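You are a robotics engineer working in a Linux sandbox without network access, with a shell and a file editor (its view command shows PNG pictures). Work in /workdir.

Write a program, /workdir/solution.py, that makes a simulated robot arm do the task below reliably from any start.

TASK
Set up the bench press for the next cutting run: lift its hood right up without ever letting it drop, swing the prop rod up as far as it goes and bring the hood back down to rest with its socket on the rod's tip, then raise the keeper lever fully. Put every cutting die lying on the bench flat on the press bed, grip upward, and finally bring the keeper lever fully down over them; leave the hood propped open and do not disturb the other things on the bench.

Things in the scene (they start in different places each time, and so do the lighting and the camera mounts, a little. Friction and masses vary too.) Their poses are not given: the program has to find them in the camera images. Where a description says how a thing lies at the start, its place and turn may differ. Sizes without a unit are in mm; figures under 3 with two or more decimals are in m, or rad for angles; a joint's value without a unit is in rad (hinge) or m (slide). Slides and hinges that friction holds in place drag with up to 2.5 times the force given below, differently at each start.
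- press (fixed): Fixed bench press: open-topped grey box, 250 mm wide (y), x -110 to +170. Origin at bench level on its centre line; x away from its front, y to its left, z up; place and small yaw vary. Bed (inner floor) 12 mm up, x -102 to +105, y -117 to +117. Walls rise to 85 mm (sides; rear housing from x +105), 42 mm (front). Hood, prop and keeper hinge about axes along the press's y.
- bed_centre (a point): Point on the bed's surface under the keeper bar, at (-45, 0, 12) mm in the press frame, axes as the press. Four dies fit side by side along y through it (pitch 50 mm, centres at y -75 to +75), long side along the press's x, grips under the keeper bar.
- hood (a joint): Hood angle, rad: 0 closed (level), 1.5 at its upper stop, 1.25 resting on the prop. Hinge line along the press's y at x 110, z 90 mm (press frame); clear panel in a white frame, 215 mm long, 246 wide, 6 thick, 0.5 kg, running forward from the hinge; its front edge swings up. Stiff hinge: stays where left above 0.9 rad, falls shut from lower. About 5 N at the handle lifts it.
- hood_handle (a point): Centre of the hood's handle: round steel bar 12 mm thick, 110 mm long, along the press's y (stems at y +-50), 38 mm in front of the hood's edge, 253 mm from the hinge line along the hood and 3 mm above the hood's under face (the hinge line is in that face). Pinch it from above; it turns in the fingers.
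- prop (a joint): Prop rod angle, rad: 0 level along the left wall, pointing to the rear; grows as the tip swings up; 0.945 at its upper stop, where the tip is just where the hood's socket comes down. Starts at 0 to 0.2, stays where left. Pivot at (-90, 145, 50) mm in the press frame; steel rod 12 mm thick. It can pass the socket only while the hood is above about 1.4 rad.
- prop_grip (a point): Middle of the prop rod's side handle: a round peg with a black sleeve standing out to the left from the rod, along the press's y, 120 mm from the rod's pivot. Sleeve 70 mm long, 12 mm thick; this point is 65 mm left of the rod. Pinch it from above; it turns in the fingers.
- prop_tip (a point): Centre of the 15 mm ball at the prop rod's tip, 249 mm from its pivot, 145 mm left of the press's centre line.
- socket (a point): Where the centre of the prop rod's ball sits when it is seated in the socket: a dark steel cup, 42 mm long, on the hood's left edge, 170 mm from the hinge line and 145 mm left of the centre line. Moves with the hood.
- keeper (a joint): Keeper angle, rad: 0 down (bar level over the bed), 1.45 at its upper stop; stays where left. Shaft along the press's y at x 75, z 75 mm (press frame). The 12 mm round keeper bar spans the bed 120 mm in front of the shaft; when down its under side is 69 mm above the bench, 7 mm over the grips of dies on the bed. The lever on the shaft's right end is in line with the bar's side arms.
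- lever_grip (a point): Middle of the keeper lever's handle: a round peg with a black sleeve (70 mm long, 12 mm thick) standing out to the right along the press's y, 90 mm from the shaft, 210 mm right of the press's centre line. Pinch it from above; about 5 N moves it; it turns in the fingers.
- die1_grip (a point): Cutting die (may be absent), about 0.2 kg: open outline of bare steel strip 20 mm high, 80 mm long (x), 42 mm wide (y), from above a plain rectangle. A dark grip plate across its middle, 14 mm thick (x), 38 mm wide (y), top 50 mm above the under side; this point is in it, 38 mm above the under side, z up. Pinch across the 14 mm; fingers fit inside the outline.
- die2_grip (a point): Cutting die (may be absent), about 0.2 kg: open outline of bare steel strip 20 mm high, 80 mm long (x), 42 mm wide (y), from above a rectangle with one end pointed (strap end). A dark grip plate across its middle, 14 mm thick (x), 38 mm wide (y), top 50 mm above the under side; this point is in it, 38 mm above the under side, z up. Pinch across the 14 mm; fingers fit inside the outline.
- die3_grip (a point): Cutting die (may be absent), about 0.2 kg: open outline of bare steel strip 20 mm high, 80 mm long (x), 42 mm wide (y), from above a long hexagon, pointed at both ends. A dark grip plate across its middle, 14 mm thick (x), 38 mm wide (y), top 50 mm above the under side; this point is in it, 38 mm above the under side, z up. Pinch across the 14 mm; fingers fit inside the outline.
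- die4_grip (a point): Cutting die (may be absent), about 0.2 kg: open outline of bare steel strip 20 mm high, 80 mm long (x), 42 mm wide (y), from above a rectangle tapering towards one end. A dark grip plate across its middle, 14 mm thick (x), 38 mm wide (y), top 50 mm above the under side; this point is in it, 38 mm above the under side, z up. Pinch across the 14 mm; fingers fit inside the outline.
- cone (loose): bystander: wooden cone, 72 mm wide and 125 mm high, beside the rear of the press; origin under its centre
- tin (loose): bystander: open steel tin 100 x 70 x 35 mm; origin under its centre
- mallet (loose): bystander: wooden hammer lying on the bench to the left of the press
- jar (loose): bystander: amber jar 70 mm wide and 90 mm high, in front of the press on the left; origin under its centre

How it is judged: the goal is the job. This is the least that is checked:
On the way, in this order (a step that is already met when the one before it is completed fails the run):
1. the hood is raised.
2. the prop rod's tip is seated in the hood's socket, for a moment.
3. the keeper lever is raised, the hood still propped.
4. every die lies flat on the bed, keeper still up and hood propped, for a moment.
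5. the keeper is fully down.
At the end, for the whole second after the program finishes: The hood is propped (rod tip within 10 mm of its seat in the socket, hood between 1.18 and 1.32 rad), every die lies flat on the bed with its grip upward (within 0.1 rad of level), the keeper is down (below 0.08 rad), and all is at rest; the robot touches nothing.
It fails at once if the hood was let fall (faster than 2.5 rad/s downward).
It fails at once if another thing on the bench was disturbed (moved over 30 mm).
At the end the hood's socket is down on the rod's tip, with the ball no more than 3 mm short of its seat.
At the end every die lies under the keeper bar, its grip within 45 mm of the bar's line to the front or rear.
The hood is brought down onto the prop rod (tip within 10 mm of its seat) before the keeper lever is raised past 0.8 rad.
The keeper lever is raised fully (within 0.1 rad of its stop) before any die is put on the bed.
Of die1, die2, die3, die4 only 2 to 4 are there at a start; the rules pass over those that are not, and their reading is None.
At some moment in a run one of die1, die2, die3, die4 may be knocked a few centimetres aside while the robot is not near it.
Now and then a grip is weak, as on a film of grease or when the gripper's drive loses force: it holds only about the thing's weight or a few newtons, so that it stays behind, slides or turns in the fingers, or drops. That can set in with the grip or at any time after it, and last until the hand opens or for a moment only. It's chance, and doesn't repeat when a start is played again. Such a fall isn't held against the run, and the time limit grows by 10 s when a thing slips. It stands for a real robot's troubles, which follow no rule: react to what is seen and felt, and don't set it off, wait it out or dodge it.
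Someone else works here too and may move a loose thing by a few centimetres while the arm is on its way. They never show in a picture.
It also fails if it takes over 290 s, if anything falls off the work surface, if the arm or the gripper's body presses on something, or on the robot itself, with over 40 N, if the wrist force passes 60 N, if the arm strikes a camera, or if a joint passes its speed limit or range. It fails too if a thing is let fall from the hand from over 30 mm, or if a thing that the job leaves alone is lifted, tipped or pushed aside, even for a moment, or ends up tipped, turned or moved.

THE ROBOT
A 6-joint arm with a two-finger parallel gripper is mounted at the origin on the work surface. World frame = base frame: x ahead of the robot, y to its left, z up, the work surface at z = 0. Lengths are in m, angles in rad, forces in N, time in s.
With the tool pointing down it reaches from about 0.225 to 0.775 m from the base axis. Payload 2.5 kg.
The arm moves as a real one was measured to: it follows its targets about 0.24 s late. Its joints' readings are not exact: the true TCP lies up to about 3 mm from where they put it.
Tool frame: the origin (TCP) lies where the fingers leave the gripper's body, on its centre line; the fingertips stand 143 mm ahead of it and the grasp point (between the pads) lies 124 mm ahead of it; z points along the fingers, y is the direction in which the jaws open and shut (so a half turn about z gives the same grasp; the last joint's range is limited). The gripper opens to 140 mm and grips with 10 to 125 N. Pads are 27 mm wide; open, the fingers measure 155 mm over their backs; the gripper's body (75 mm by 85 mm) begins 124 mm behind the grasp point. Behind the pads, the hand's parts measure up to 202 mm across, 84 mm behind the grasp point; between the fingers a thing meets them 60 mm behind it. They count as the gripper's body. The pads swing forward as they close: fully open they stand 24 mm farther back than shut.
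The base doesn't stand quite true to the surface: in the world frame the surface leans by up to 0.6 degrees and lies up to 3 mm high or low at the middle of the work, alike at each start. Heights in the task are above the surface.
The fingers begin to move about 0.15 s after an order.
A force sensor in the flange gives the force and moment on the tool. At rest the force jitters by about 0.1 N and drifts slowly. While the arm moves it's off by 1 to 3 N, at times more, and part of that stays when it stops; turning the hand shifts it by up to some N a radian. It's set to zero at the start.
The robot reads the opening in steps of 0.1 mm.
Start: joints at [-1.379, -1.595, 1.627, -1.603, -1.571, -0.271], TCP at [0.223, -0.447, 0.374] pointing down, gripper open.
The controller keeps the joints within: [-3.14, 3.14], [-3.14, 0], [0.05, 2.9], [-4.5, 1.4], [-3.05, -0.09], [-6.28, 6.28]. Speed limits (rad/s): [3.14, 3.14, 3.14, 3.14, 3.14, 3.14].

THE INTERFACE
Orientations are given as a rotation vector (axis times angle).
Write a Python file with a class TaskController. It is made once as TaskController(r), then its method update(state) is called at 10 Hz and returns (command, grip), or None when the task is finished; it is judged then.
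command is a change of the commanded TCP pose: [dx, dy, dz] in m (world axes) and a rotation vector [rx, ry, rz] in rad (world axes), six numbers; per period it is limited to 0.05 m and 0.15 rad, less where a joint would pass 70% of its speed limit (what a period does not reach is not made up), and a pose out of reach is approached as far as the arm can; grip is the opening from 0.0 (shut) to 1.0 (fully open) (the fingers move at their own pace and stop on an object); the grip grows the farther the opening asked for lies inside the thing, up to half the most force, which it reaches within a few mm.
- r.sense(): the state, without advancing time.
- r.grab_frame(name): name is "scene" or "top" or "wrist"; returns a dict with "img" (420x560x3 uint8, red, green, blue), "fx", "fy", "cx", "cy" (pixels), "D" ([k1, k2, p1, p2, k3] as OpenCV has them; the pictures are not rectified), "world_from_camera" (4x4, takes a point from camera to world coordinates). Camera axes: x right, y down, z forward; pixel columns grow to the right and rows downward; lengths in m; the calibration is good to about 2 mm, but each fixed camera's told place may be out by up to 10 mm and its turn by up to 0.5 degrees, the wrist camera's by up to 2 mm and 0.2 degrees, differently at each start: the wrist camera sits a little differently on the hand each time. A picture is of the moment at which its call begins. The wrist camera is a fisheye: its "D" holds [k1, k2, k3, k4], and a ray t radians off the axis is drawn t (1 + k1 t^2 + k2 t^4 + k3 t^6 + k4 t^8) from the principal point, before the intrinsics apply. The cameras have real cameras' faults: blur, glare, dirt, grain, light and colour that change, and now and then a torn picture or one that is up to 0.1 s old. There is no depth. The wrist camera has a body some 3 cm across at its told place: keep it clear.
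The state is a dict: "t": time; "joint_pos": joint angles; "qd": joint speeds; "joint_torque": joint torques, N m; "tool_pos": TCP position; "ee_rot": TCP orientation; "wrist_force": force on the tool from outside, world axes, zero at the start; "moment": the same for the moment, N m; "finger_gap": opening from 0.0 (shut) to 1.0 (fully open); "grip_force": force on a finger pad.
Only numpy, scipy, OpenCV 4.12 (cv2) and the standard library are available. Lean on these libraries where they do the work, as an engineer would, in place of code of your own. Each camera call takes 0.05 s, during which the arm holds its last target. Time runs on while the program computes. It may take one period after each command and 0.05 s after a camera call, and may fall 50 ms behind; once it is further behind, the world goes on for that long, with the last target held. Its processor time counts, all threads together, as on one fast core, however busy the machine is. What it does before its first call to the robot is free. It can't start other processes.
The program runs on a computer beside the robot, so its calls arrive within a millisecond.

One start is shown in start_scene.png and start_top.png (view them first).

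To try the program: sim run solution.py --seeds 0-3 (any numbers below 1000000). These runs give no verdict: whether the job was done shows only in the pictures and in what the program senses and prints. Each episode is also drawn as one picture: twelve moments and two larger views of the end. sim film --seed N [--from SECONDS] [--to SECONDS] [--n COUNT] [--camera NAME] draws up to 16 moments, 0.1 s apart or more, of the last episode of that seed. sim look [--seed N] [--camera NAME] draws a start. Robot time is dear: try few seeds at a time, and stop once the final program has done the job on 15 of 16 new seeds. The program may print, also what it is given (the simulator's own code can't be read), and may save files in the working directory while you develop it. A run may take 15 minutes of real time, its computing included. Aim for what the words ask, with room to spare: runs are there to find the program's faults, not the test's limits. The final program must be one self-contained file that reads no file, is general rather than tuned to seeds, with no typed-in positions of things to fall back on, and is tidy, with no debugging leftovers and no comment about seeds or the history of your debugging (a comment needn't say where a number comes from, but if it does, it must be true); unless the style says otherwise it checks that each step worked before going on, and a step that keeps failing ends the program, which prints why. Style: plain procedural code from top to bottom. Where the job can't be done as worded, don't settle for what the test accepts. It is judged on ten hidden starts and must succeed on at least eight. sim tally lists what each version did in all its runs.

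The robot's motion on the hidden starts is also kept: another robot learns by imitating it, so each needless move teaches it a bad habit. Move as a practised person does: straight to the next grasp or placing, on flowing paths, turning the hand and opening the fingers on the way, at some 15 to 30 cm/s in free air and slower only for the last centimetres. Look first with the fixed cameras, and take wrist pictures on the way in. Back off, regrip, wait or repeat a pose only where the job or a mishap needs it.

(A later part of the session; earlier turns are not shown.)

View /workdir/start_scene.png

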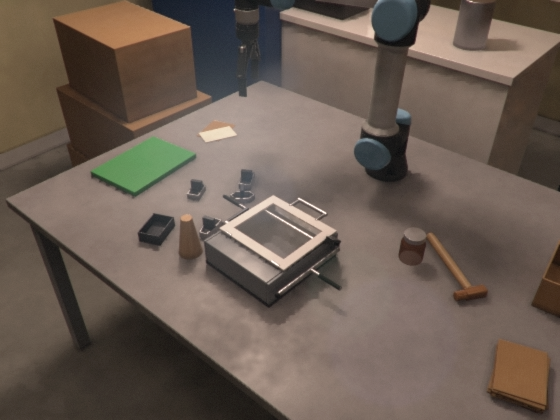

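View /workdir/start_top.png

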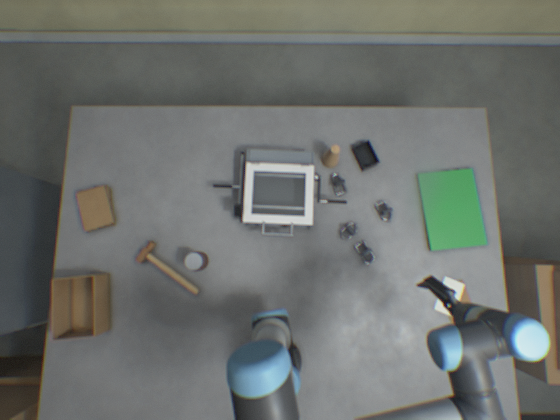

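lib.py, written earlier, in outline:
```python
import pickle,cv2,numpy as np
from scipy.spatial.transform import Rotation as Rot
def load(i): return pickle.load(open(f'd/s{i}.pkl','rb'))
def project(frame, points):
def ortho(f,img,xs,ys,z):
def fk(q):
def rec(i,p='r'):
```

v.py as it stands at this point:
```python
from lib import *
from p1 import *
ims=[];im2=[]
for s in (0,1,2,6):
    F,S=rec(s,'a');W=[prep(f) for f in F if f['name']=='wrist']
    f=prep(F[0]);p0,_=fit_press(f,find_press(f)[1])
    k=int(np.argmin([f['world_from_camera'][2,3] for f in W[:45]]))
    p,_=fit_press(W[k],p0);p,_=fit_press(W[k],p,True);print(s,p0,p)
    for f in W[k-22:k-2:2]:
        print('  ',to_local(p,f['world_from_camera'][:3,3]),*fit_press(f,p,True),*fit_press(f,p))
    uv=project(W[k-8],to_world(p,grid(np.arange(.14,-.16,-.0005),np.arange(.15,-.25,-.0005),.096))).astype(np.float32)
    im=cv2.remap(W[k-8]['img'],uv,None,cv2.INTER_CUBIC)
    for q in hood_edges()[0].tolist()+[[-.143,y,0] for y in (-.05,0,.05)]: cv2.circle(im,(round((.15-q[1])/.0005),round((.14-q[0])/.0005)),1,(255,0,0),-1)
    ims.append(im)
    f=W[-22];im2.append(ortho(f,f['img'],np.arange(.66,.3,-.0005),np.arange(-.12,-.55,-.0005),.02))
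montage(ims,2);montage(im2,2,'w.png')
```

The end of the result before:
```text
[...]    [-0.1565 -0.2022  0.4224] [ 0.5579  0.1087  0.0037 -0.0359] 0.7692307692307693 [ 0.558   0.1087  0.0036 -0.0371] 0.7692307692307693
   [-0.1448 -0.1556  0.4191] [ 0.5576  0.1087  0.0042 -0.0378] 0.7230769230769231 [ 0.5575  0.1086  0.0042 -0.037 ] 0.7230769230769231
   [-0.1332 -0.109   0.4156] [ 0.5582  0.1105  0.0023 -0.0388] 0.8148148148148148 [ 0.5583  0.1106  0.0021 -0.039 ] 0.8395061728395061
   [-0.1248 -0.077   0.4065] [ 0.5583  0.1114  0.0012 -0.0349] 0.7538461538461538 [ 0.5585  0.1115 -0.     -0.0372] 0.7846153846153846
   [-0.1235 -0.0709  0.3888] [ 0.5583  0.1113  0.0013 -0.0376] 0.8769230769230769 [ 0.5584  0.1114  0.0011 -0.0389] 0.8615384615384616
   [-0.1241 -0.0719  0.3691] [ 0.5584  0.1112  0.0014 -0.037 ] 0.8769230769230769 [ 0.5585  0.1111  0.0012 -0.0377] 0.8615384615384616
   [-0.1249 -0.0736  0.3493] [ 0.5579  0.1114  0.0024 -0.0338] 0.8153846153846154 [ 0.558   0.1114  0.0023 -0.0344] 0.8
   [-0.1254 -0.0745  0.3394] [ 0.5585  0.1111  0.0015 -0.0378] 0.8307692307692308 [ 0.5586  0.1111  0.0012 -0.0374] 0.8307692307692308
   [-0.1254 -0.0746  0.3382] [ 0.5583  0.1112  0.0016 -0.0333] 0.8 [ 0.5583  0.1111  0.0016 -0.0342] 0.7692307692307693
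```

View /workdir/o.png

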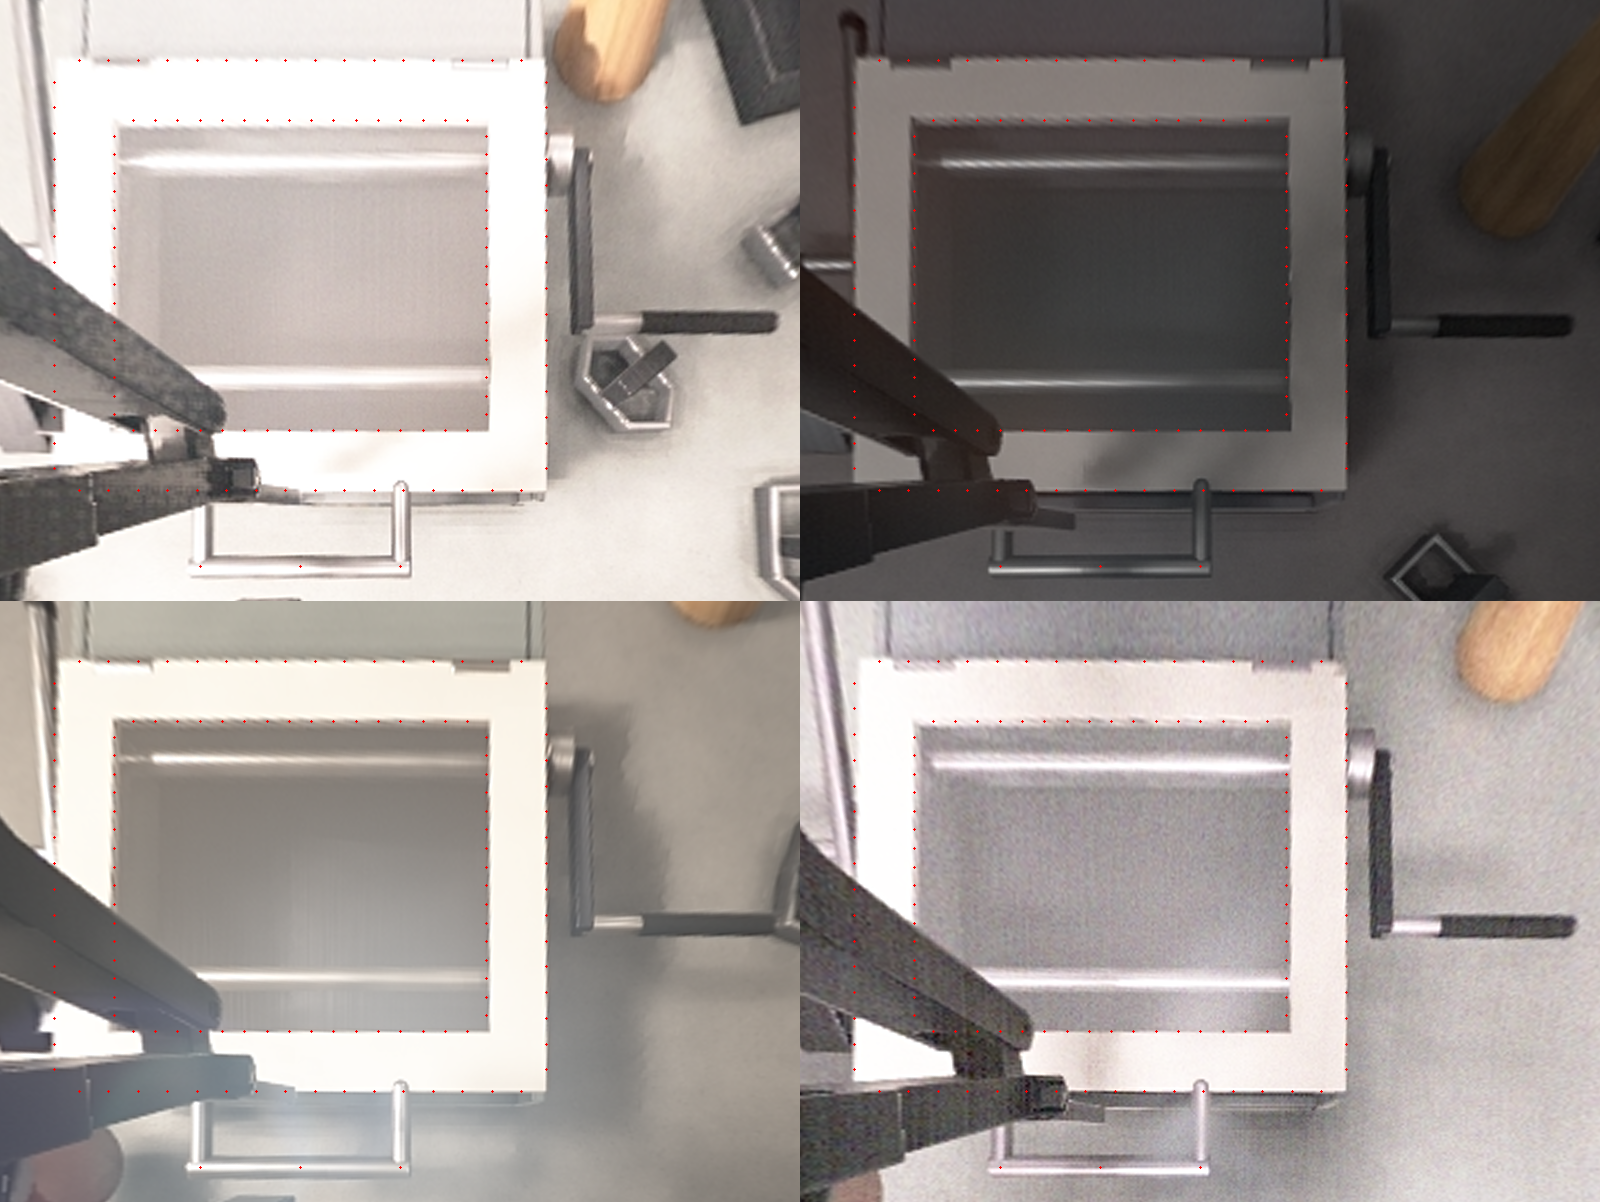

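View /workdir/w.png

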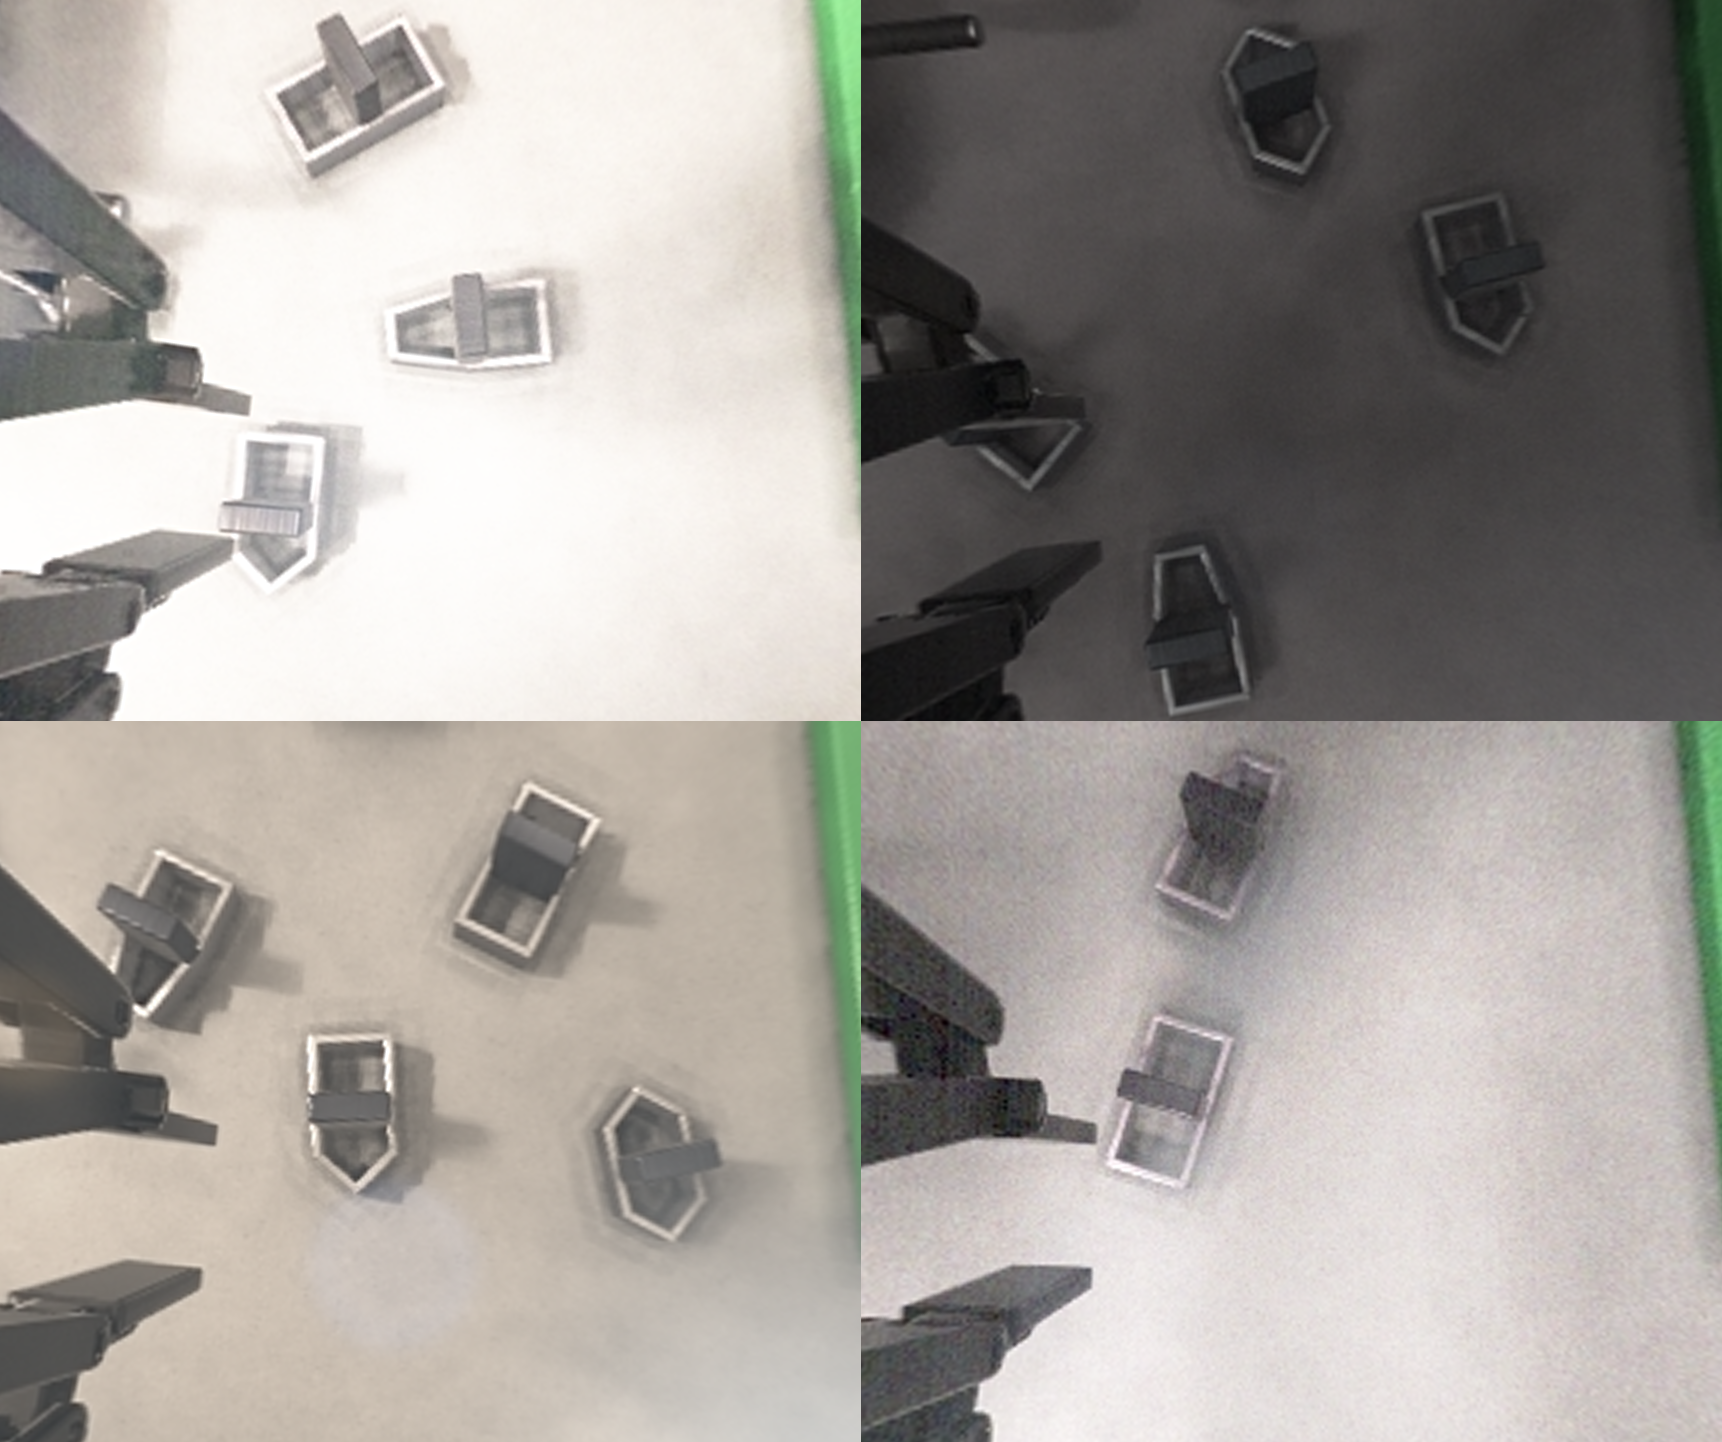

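```bash
cd /workdir; cat > part1.py <<'E'
"""Set up the bench press: prop the hood open, raise the keeper, load the dies, lower the keeper.

The job is the generator set_up_press(), which yields one command per control period.
Poses of things are arrays (x, y, z, yaw) in the world. The hand is steered by its grasp point.
"""
from types import SimpleNamespace

import cv2
import numpy as np
from scipy.optimize import least_squares, minimize
from scipy.spatial.transform import Rotation

cv2.setNumThreads(1)

# ---------------------------------------------------------------- robot
PERIOD = 0.1
GRASP_AHEAD = 0.124
FULL_GAP = 0.140
UP = np.array([0.0, 0.0, 1.0])

# ---------------------------------------------------------------- press, in its own frame
# A hinge's handle lies `radius` from its pivot; at angle 0 it points along x with sign `points`.
HOOD = SimpleNamespace(name="hood", pivot=np.array([0.110, 0.0, 0.090]), radius=0.253,
                       points=-1, phase=0.012, top=1.5, speed=0.20)
PROP = SimpleNamespace(name="prop", pivot=np.array([-0.090, 0.210, 0.050]), radius=0.120,
                       points=1, phase=0.0, top=0.945, speed=0.11)
KEEPER = SimpleNamespace(name="keeper", pivot=np.array([0.075, -0.210, 0.075]), radius=0.090,
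                         points=-1, phase=0.0, top=1.45, speed=0.10)
HOOD_PROPPED = 1.25
HOOD_LENGTH, HOOD_HALF_WIDTH, HOOD_TOP, FRAME_WIDTH = 0.215, 0.123, 0.096, 0.030
HOOD_MIDDLE = HOOD.pivot[0] - HOOD_LENGTH / 2
BED_X, BED_Z = -0.045, 0.012

# ---------------------------------------------------------------- dies, in their own frame
RIM_HEIGHT, PLATE_TOP = 0.020, 0.050
OUTLINES = [np.array(corners) / 1000 for corners in (
    [(-38, -19), (38, -19), (38, 19), (-38, 19)],
    [(-38, -19), (20, -19), (38, 0), (20, 19), (-38, 19)],
    [(-38, 0), (-19, -19), (19, -19), (38, 0), (19, 19), (-19, 19)],
    [(-38, -19), (0, -19), (38, -10), (38, 10), (0, 19), (-38, 19)])]


class StepFailed(Exception):
    """A step of the job could not be done."""


# ================================================================ geometry
def turn(yaw):
    c, s = np.cos(yaw), np.sin(yaw)
    return np.array([[c, -s, 0], [s, c, 0], [0, 0, 1]])


def to_world(pose, points):
    return np.asarray(points) @ turn(pose[3]).T + pose[:3]


def to_local(pose, points):
    return (np.asarray(points) - pose[:3]) @ turn(pose[3])


def unit(vectors):
    return vectors / (np.linalg.norm(vectors, axis=-1, keepdims=True) + 1e-12)


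def plane(xs, ys, z):
    """A level grid of points: rows run along x, columns along y."""
    x, y = np.meshgrid(xs, ys, indexing="ij")
    return np.stack([x, y, np.full_like(x, z)], -1)


def spoke(hinge, angle):
    """Direction from a hinge's pivot to its handle, in the press frame."""
    angle = np.asarray(angle) + hinge.phase
    return np.stack([hinge.points * np.cos(angle), np.zeros_like(angle), np.sin(angle)], -1)


def handle_at(hinge, angle):
    return hinge.pivot + hinge.radius * spoke(hinge, angle)


# ================================================================ pictures
def take_picture(bot, camera):
    """A camera frame, with its place and a log-brightness layer that is indifferent to exposure."""
    frame = dict(bot.r.grab_frame(camera))
    frame["eye"] = frame["world_from_camera"][:3, 3]
    frame["light"] = np.log(cv2.cvtColor(frame["img"].astype(np.float32), cv2.COLOR_RGB2GRAY) + 10)
    return frame


def project(frame, points):
    """Pixels of world points of any array shape (OpenCV's own projections are too slow on dense grids)."""
    x, y, z = np.moveaxis((points - frame["eye"]) @ frame["world_from_camera"][:3, :3], -1, 0).astype(np.float32)
    k = np.float32(frame["D"])
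    if len(k) == 4:
        off_axis = np.hypot(x, y) + 1e-9
        t = np.arctan2(off_axis, z)
        gain = t * np.polyval([*k[::-1], np.float32(1)], t * t) / off_axis
        u, v = x * gain, y * gain
    else:
        x, y = x / z, y / z
        s = x * x + y * y
        gain = 1 + s * (k[0] + s * (k[1] + s * k[4]))
        u = x * gain + 2 * k[2] * x * y + k[3] * (s + 2 * x * x)
        v = y * gain + 2 * k[3] * x * y + k[2] * (s + 2 * y * y)
    return np.stack([u * frame["fx"] + frame["cx"], v * frame["fy"] + frame["cy"]], -1).astype(np.float32)


def sample(frame, points, layer="light"):
    """What the picture shows at a two-dimensional array of world points."""
    return cv2.remap(frame[layer], project(frame, points), None, cv2.INTER_LINEAR,
                     borderMode=cv2.BORDER_REPLICATE)


# ================================================================ seeing the press
def find_press(frame):
    """Rough pose of the press, from the white frame of its closed hood."""
    cell, half = 0.005, 35
    points = plane(np.arange(0.15, 1.05, cell), np.arange(-0.6, 0.6, cell), HOOD_TOP)
    view = sample(frame, points)
    span = np.arange(-half, half + 1) * cell
    matches = []
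    for yaw in np.arange(-0.45, 0.46, 0.05):
        p = np.abs(plane(span, span, 0) @ turn(yaw) - [HOOD_MIDDLE, 0, 0])
        depth = np.minimum(HOOD_LENGTH / 2 - p[..., 0], HOOD_HALF_WIDTH - p[..., 1])
        white = (depth > 0) & (depth < FRAME_WIDTH)
        beside = (depth > -0.012) & (depth < FRAME_WIDTH + 0.012) & ~white
        template = np.float32(white / white.sum() - beside / beside.sum())
        _, score, _, (col, row) = cv2.minMaxLoc(cv2.matchTemplate(view, template, cv2.TM_CCORR))
        matches.append((score, *points[row + half, col + half, :2], 0.0, yaw))
    return np.array(max(matches)[1:])


def hood_edges():
    """Points on the outer and inner edges of the closed hood's frame, with normals leading off the white."""
    points, normals = [], []
    for inset, outward in ((0.0, 1), (FRAME_WIDTH, -1)):
        a, b = HOOD_LENGTH / 2 - inset, HOOD_HALF_WIDTH - inset
        for side in (-1, 1):
            for u in np.linspace(-0.9, 0.9, 20):
                points += [[HOOD_MIDDLE + side * a, u * b, HOOD_TOP], [HOOD_MIDDLE + u * a, side * b, HOOD_TOP]]
                normals += [[side * outward, 0, 0], [0, side * outward, 0]]
    return np.array(points), np.array(normals, float)


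def fit_press(frame, press, fit_height):
    """Refine the press's pose on the closed hood's edges. Returns it and the share of edge points that agree."""
    points, normals = hood_edges()
    eye = frame["eye"]
    side_face_hidden = np.sum(unit(to_local(press, eye) - points) * normals, 1) < 0.12
    points, normals = points[side_face_hidden], normals[side_face_hidden]
    scale = np.array([0.001, 0.001, 0.001 * fit_height, 0.01])
    for reach in (0.018, 0.005):
        offsets = np.arange(-reach, reach, 0.0005)
        profiles = sample(frame, to_world(press, points[:, None] + offsets[:, None] * normals[:, None]))
        steepest = np.gradient(cv2.GaussianBlur(profiles, (9, 1), 1.5), axis=1).argmin(1)
        rays = to_world(press, points + offsets[steepest, None] * normals) - eye

        def misses_mm(change):
            pose = press + change * scale
            seen = eye + rays * (pose[2] + HOOD_TOP - eye[2]) / rays[:, 2:]
            return 1000 * np.sum((to_local(pose, seen) - points) * normals, 1)

        fit = least_squares(misses_mm, np.zeros(4), loss="soft_l1", f_scale=0.5, ftol=1e-5, max_nfev=40)
        press = press + fit.x * scale
    return press, np.mean(np.abs(fit.fun) < 2)


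def read_angle(views, hinge, low, high):
    """A hinge's angle: where the hood's white frame or a black sleeve stands out most.

    Each view is a picture and the press's pose as that camera sees it.
    """
    angles = np.arange(low, high + 0.001, 0.005)
    score = np.zeros(len(angles))
    for frame, press in views:
        if hinge is HOOD:
            along, across = spoke(HOOD, angles + 0.02)[:, None], np.array([0.0, 1.0, 0.0])
            rails = [(along * np.linspace(0.05, 0.17, 12)[:, None] + side * 0.108 * across, across)
                     for side in (-1, 1)]
            rails.append((along * 0.2 + np.linspace(-0.09, 0.09, 18)[:, None] * across, along))
            stripes = [(HOOD.pivot + line, 0.020 * normal, 1) for line, normal in rails]
        else:
            line = handle_at(hinge, angles)[:, None] + np.linspace([0, -0.03, 0], [0, 0.03, 0], 15)
            normal = unit(np.cross(line - to_local(press, frame["eye"]), [0, 1, 0]))
            stripes = [(line, 0.009 * normal, -1)]
        for line, aside, polarity in stripes:
            edges = [polarity * (sample(frame, to_world(press, line + 0.4 * side * aside))
                                 - sample(frame, to_world(press, line + side * aside))) for side in (-1, 1)]
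            score += np.sqrt(np.clip(edges[0], 0, 1) * np.clip(edges[1], 0, 1)).mean(1)
    return angles[score.argmax()]


def find_cone(views, press):
    """The cone's place in the press frame: where the fixed cameras both see wood up a vertical line."""
    floor = plane(np.arange(-0.15, 0.35, 0.004), np.arange(-0.65, -0.15, 0.004), 0.0)
    layers = []
    for frame, seen_press in views:
        for height in (0.02, 0.06, 0.10):
            colour = np.log(sample(frame, to_world(seen_press, floor + height * UP), "img") + np.float32(10))
            warmth = cv2.GaussianBlur(colour[..., 0] - colour[..., 2], None, 2.5)
            layers.append(np.clip(warmth - np.median(warmth), 0.01, None))
    _, _, _, (col, row) = cv2.minMaxLoc(np.prod(layers, 0))
    return floor[row, col]


# ================================================================ seeing the dies
def rim_points(corners):
    """Points along the top of a die's strip, leaving out the part under the grip plate, and their normals."""
    points, normals = [], []
    for a, b in zip(corners, np.roll(corners, -1, 0)):
        for p in np.linspace(a, b, int(np.linalg.norm(b - a) / 0.0025))[1:-1]:
            if abs(p[0]) > 0.009:
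                points.append([*p, RIM_HEIGHT])
                normals.append([b[1] - a[1], a[0] - b[0], 0])
    return np.array(points), unit(np.array(normals))


def rim_template(points):
    """A zero-mean picture of rim points, for matching on a grid of RIM_CELL."""
    edges = (np.arange(-RIM_HALF, RIM_HALF + 2) - 0.5) * RIM_CELL
    dots = np.float32(np.histogram2d(points[:, 0], points[:, 1], [edges, edges])[0] / len(points))
    return cv2.GaussianBlur(dots, None, 0.7) - cv2.GaussianBlur(dots, None, 2.5)


RIM_CELL, RIM_HALF = 0.002, 26
RIMS = [rim_points(corners) for corners in OUTLINES]
ANY_RIM = np.vstack([points @ turn(yaw).T for points, _ in RIMS for yaw in (0, np.pi)])
RIM_YAWS = np.linspace(0, np.pi, 20, endpoint=False)
RIM_TEMPLATES = [rim_template(ANY_RIM @ turn(yaw).T) for yaw in RIM_YAWS]


def rim_contrast(frame, pose, rim):
    """How much brighter each point of a rim is than what lies inside and outside it."""
    points, normals = rim
    inside, on, outside = sample(frame, to_world(pose, points + np.array([-0.004, 0, 0.004])[:, None, None] * normals))
    return on - inside, on - outside


def fit_die(frame, guess):
    """Fit the best-matching outline near a guess. Returns the pose and the share of the rim that shows."""
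    def cost(change, start, rim):
        inner, outer = rim_contrast(frame, start + np.insert(change, 2, 0), rim)
        return -np.mean(np.tanh(3 * inner) + np.tanh(3 * outer) + 2 * np.tanh(3 * np.minimum(inner, outer)))

    choices = [(guess + [0, 0, 0, flip], rim) for rim in RIMS for flip in (0, np.pi)]
    start, rim = min(choices, key=lambda choice: cost(np.zeros(3), *choice))
    simplex = np.vstack([np.zeros(3), np.diag([0.0015, 0.0015, 0.05])])
    fit = minimize(cost, np.zeros(3), (start, rim), "Nelder-Mead", options={"initial_simplex": simplex, "maxfev": 40})
    pose = start + np.insert(fit.x, 2, 0)
    inner, outer = rim_contrast(frame, pose, rim)
    return pose, np.mean((np.minimum(inner, outer) > 0) & (inner + outer > 0.15))


def plate_darkness(frame, pose):
    """How much darker a die's grip plate is than its rim."""
    plate = plane(np.linspace(-0.004, 0.004, 3), np.linspace(-0.015, 0.015, 7), PLATE_TOP)
    return (np.percentile(sample(frame, to_world(pose, ANY_RIM[None])), 70)
            - np.percentile(sample(frame, to_world(pose, plate)), 70))


def find_dies(frame, centre, reach, most):
    """Poses of the upright dies that a wrist picture shows within `reach` of a point on the surface under them."""
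    span = np.arange(-reach - RIM_HALF * RIM_CELL, reach + RIM_HALF * RIM_CELL, RIM_CELL)
    points = centre + plane(span, span, RIM_HEIGHT)
    view = cv2.GaussianBlur(sample(frame, points), None, 0.6)
    ridges = np.tanh(4 * cv2.morphologyEx(view, cv2.MORPH_TOPHAT, cv2.getStructuringElement(cv2.MORPH_ELLIPSE, (5, 5))))
    scores = np.array([cv2.matchTemplate(ridges, template, cv2.TM_CCORR) for template in RIM_TEMPLATES])
    best = scores.max(0)
    dies = []
    for _ in range(most):
        _, score, _, (col, row) = cv2.minMaxLoc(best)
        if score < 0.03:
            break
        x, y, _ = points[row + RIM_HALF, col + RIM_HALF]
        pose, share = fit_die(frame, np.array([x, y, centre[2], RIM_YAWS[scores[:, row, col].argmax()]]))
        is_die = share > 0.55 and plate_darkness(frame, pose) > 0.1
        DBG.append((pose,score,share,plate_darkness(frame, pose),is_die))
        cv2.circle(best, (col, row), 20 if is_die else 4, 0, -1)
        if is_die:
            dies.append(pose)
    return dies
DBG=[]

E
cat >> lib.py <<'E'
from types import SimpleNamespace as NS
def prep(f):
    import part1
    return part1.take_picture(NS(r=NS(grab_frame=lambda n:f)),'')
E
cat > v.py <<'E'
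from lib import *
from part1 import *
import time
ims=[]
for i in range(20):
    d=load(i);V=[];o=[]
    for n in('top','scene'):
        f=prep(d[n][0]);t=time.time();p,q=fit_press(f,find_press(f),False);V.append((f,p));o+=[p,round(q,2)]
    t1=time.time()-t
    w=prep(d['wrist'][0]);DBG.clear();t=time.time();D=find_dies(w,np.array([.48,-.3,0]),.25,8);t2=time.time()-t
    print(i,*o,np.array([read_angle(V[1:],h,-.1,h.top) for h in (HOOD,PROP,KEEPER)]),find_cone(V,p),round(t1,3),round(t2,3))
    print('     ',len(D),[f'{s:.2f}/{a:.2f}/{b:.2f}' for _,s,a,b,_ in DBG])
    im=cv2.resize(w['img'][70:360,10:300],None,fx=1.3,fy=1.3)
    for q in D: cv2.polylines(im,[np.int32((project(w,to_world(q,RIMS[0][0]))-[10,70])*1.3+.5)],True,(255,0,0))
    ims.append(im)
montage(ims,5)
E
python3 v.py
```

View /workdir/o.png

```text
0 [ 0.5861  0.031   0.     -0.1137] 0.61 [ 0.564   0.0285  0.     -0.1162] 0.62 [0.02  0.18  0.125] [ 0.202 -0.186  0.   ] 0.024 0.075
      1 ['0.11/0.53/0.56', '0.10/0.71/0.36', '0.08/0.42/0.00', '0.08/0.50/0.60', '0.07/0.41/0.18', '0.06/0.31/0.15', '0.06/0.31/0.11', '0.06/0.39/0.25']
1 [0.5944 0.0545 0.     0.1084] 0.7 [0.6119 0.0443 0.     0.1138] 0.85 [0.01 0.07 0.06] [ 0.11  -0.262  0.   ] 0.02 0.065
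      1 ['0.10/0.68/0.44', '0.08/0.40/0.31', '0.08/0.40/0.23', '0.07/0.38/0.69', '0.07/0.50/0.26', '0.07/0.41/0.28', '0.07/0.37/0.29', '0.06/0.40/0.01']
2 [ 0.5557  0.1243  0.     -0.1006] 0.41 [ 0.5499  0.139   0.     -0.0934] 0.88 [0.005 0.135 0.08 ] [ 0.254 -0.266  0.   ] 0.02 0.073
      4 ['0.13/0.73/0.45', '0.13/0.91/0.53', '0.12/0.69/0.30', '0.09/0.75/0.42', '0.06/0.44/0.01', '0.05/0.26/-0.01', '0.05/0.26/0.02', '0.05/0.31/0.00']
3 [0.5669 0.0956 0.     0.0244] 0.47 [0.5712 0.1017 0.     0.0279] 0.71 [0.005 0.02  0.085] [ 0.158 -0.254  0.   ] 0.018 0.062
      3 ['0.19/0.94/0.55', '0.17/0.76/0.35', '0.16/0.74/0.44', '0.09/0.48/0.00', '0.07/0.31/0.58', '0.07/0.38/0.04', '0.07/0.33/0.02', '0.07/0.33/0.71']
4 [ 0.5407  0.1929  0.     -0.1087] 0.68 [ 0.5263  0.1819  0.     -0.1258] 0.22 [ 0.035  0.16  -0.02 ] [ 0.266 -0.35   0.   ] 0.02 0.066
      2 ['0.11/0.64/0.61', '0.09/0.58/0.47', '0.07/0.46/0.78', '0.07/0.48/0.66', '0.07/0.27/0.42', '0.07/0.43/0.63', '0.06/0.29/1.48', '0.06/0.39/0.15']
5 [ 0.5263  0.2     0.     -0.0564] 0.58 [ 0.5212  0.1877  0.     -0.0513] 0.46 [0.025 0.015 0.06 ] [ 0.262 -0.37   0.   ] 0.021 0.067
      1 ['0.10/0.68/0.62', '0.09/0.47/0.78', '0.07/0.39/0.01', '0.07/0.34/0.42', '0.07/0.36/0.01', '0.07/0.29/-0.02', '0.06/0.24/0.78', '0.06/0.30/0.71']
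6 [ 0.5601  0.1107  0.     -0.0291] 0.52 [ 0.5716  0.1118  0.     -0.0242] 0.71 [0.02  0.205 0.07 ] [ 0.206 -0.258  0.   ] 0.021 0.073
      2 ['0.11/0.83/0.54', '0.07/0.43/0.07', '0.06/0.69/0.50', '0.06/0.46/0.13', '0.05/0.44/0.28', '0.05/0.53/0.14', '0.05/0.36/-0.01', '0.05/0.39/1.09']
7 [ 0.5163  0.1913  0.     -0.0573] 0.56 [ 0.4994  0.1993  0.     -0.0557] 0.45 [0.01  0.045 0.13 ] [ 0.25  -0.366  0.   ] 0.018 0.066
      3 ['0.19/0.99/0.55', '0.13/0.67/0.26', '0.13/0.84/0.03', '0.11/0.89/0.53', '0.08/0.50/-0.06', '0.08/0.37/-0.10', '0.08/0.40/0.01', '0.07/0.34/-0.04']
8 [0.6076 0.0536 0.     0.0713] 0.54 [0.6168 0.0587 0.     0.068 ] 0.9 [0.015 0.17  0.055] [ 0.122 -0.27   0.   ] 0.017 0.07
      3 ['0.15/0.92/0.64', '0.08/0.67/0.48', '0.07/0.66/0.69', '0.07/0.34/0.03', '0.06/0.29/0.37', '0.06/0.38/0.06', '0.05/0.50/0.15', '0.05/0.34/0.78']
9 [0.5619 0.1575 0.     0.0583] 0.46 [0.5496 0.1624 0.     0.0658] 0.86 [0.01  0.165 0.065] [ 0.178 -0.318  0.   ] 0.017 0.064
      4 ['0.20/0.91/0.60', '0.10/0.64/0.31', '0.10/0.92/0.65', '0.09/0.71/0.60', '0.08/0.36/0.41', '0.08/0.44/-0.01', '0.08/0.28/0.03', '0.07/0.24/0.13']
10 [ 0.5544  0.0968  0.     -0.0889] 0.56 [ 0.5569  0.1099  0.     -0.0836] 0.94 [0.015 0.105 0.035] [ 0.238 -0.274  0.   ] 0.019 0.066
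      2 ['0.12/0.69/0.59', '0.11/0.85/0.50', '0.08/0.33/1.03', '0.08/0.36/0.39', '0.08/0.33/0.54', '0.08/0.30/0.98', '0.07/0.34/0.35', '0.07/0.37/0.04']
11 [ 0.5538  0.0247  0.     -0.1081] 0.46 [ 0.5579  0.0161  0.     -0.0922] 0.55 [ 0.02  -0.005  0.155] [ 0.226 -0.198  0.   ] 0.02 0.065
      2 ['0.14/1.00/0.72', '0.08/0.63/0.63', '0.08/0.34/0.05', '0.07/0.45/0.04', '0.07/0.47/0.06', '0.06/0.31/1.50', '0.06/0.34/0.25', '0.06/0.43/0.13']
12 [ 0.5121  0.256   0.     -0.082 ] 0.62 [ 0.5184  0.2541  0.     -0.0798] 0.98 [0.01  0.075 0.05 ] [ 0.242 -0.378  0.   ] 0.016 0.063
      4 ['0.12/0.76/0.69', '0.12/0.66/0.74', '0.08/0.59/0.51', '0.08/0.61/0.62', '0.08/0.51/-0.32', '0.08/0.26/0.25', '0.08/0.33/0.07', '0.07/0.40/-0.10']
13 [ 0.5459  0.1632  0.     -0.058 ] 0.52 [ 0.5321  0.1605  0.     -0.0589] 0.81 [0.015 0.025 0.11 ] [ 0.25 -0.27  0.  ] 0.018 0.062
      3 ['0.14/0.81/0.60', '0.12/0.77/0.32', '0.11/0.91/0.63', '0.08/0.31/0.05', '0.07/0.33/0.63', '0.07/0.52/-0.01', '0.07/0.45/0.00', '0.06/0.29/0.22']
14 [0.5749 0.1299 0.     0.0947] 0.51 [0.5838 0.1317 0.     0.0919] 0.86 [0.    0.15  0.055] [ 0.114 -0.294  0.   ] 0.018 0.067
      4 ['0.17/1.00/0.31', '0.14/0.83/0.59', '0.13/0.57/0.50', '0.12/0.82/0.42', '0.07/0.29/0.11', '0.07/0.38/-0.00', '0.07/0.48/-0.07', '0.07/0.39/0.03']
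15 [ 0.576   0.0967  0.     -0.1016] 0.54 [ 0.5777  0.1034  0.     -0.113 ] 0.99 [0.005 0.13  0.03 ] [ 0.198 -0.198  0.   ] 0.016 0.061
      3 ['0.16/0.90/0.74', '0.10/0.73/0.50', '0.09/0.69/0.67', '0.09/0.41/0.66', '0.08/0.37/1.32', '0.08/0.48/0.70', '0.08/0.38/0.00', '0.07/0.47/0.24']
16 [ 0.5379  0.1547  0.     -0.0341] 0.54 [ 0.5604  0.1785  0.     -0.0347] 0.99 [0.01  0.145 0.02 ] [ 0.182 -0.314  0.   ] 0.017 0.062
      3 ['0.10/0.77/0.45', '0.09/0.74/0.65', '0.08/0.88/0.55', '0.06/0.34/0.01', '0.06/0.37/0.25', '0.06/0.38/0.76', '0.06/0.38/-0.03', '0.06/0.31/0.34']
17 [ 0.5821 -0.023   0.     -0.0314] 0.61 [ 0.6028 -0.0315  0.     -0.0215] 0.76 [0.01  0.045 0.07 ] [ 0.062 -0.254  0.   ] 0.017 0.061
      1 ['0.15/0.76/0.72', '0.08/0.64/-0.36', '0.08/0.43/0.14', '0.07/0.28/0.26', '0.07/0.41/0.31', '0.07/0.25/0.31', '0.07/0.36/-0.47', '0.06/0.46/-0.39']
18 [ 0.5593  0.1869  0.     -0.1037] 0.59 [ 0.5666  0.1972  0.     -0.1042] 0.95 [0.01  0.205 0.06 ] [ 0.238 -0.326  0.   ] 0.017 0.063
      4 ['0.13/0.90/0.47', '0.11/0.64/0.47', '0.09/0.60/0.39', '0.07/0.69/0.31', '0.07/0.36/0.30', '0.07/0.41/0.24', '0.06/0.33/0.15', '0.06/0.22/0.15']
19 [ 0.5973  0.0465  0.     -0.0943] 0.66 [ 0.5796  0.0376  0.     -0.08  ] 0.45 [0.02  0.025 0.16 ] [ 0.218 -0.178  0.   ] 0.016 0.059
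      3 ['0.16/0.97/0.73', '0.13/0.82/0.61', '0.10/0.71/0.41', '0.08/0.36/0.06', '0.07/0.23/0.30', '0.07/0.34/0.06', '0.06/0.24/0.29', '0.06/0.42/-0.13']
```

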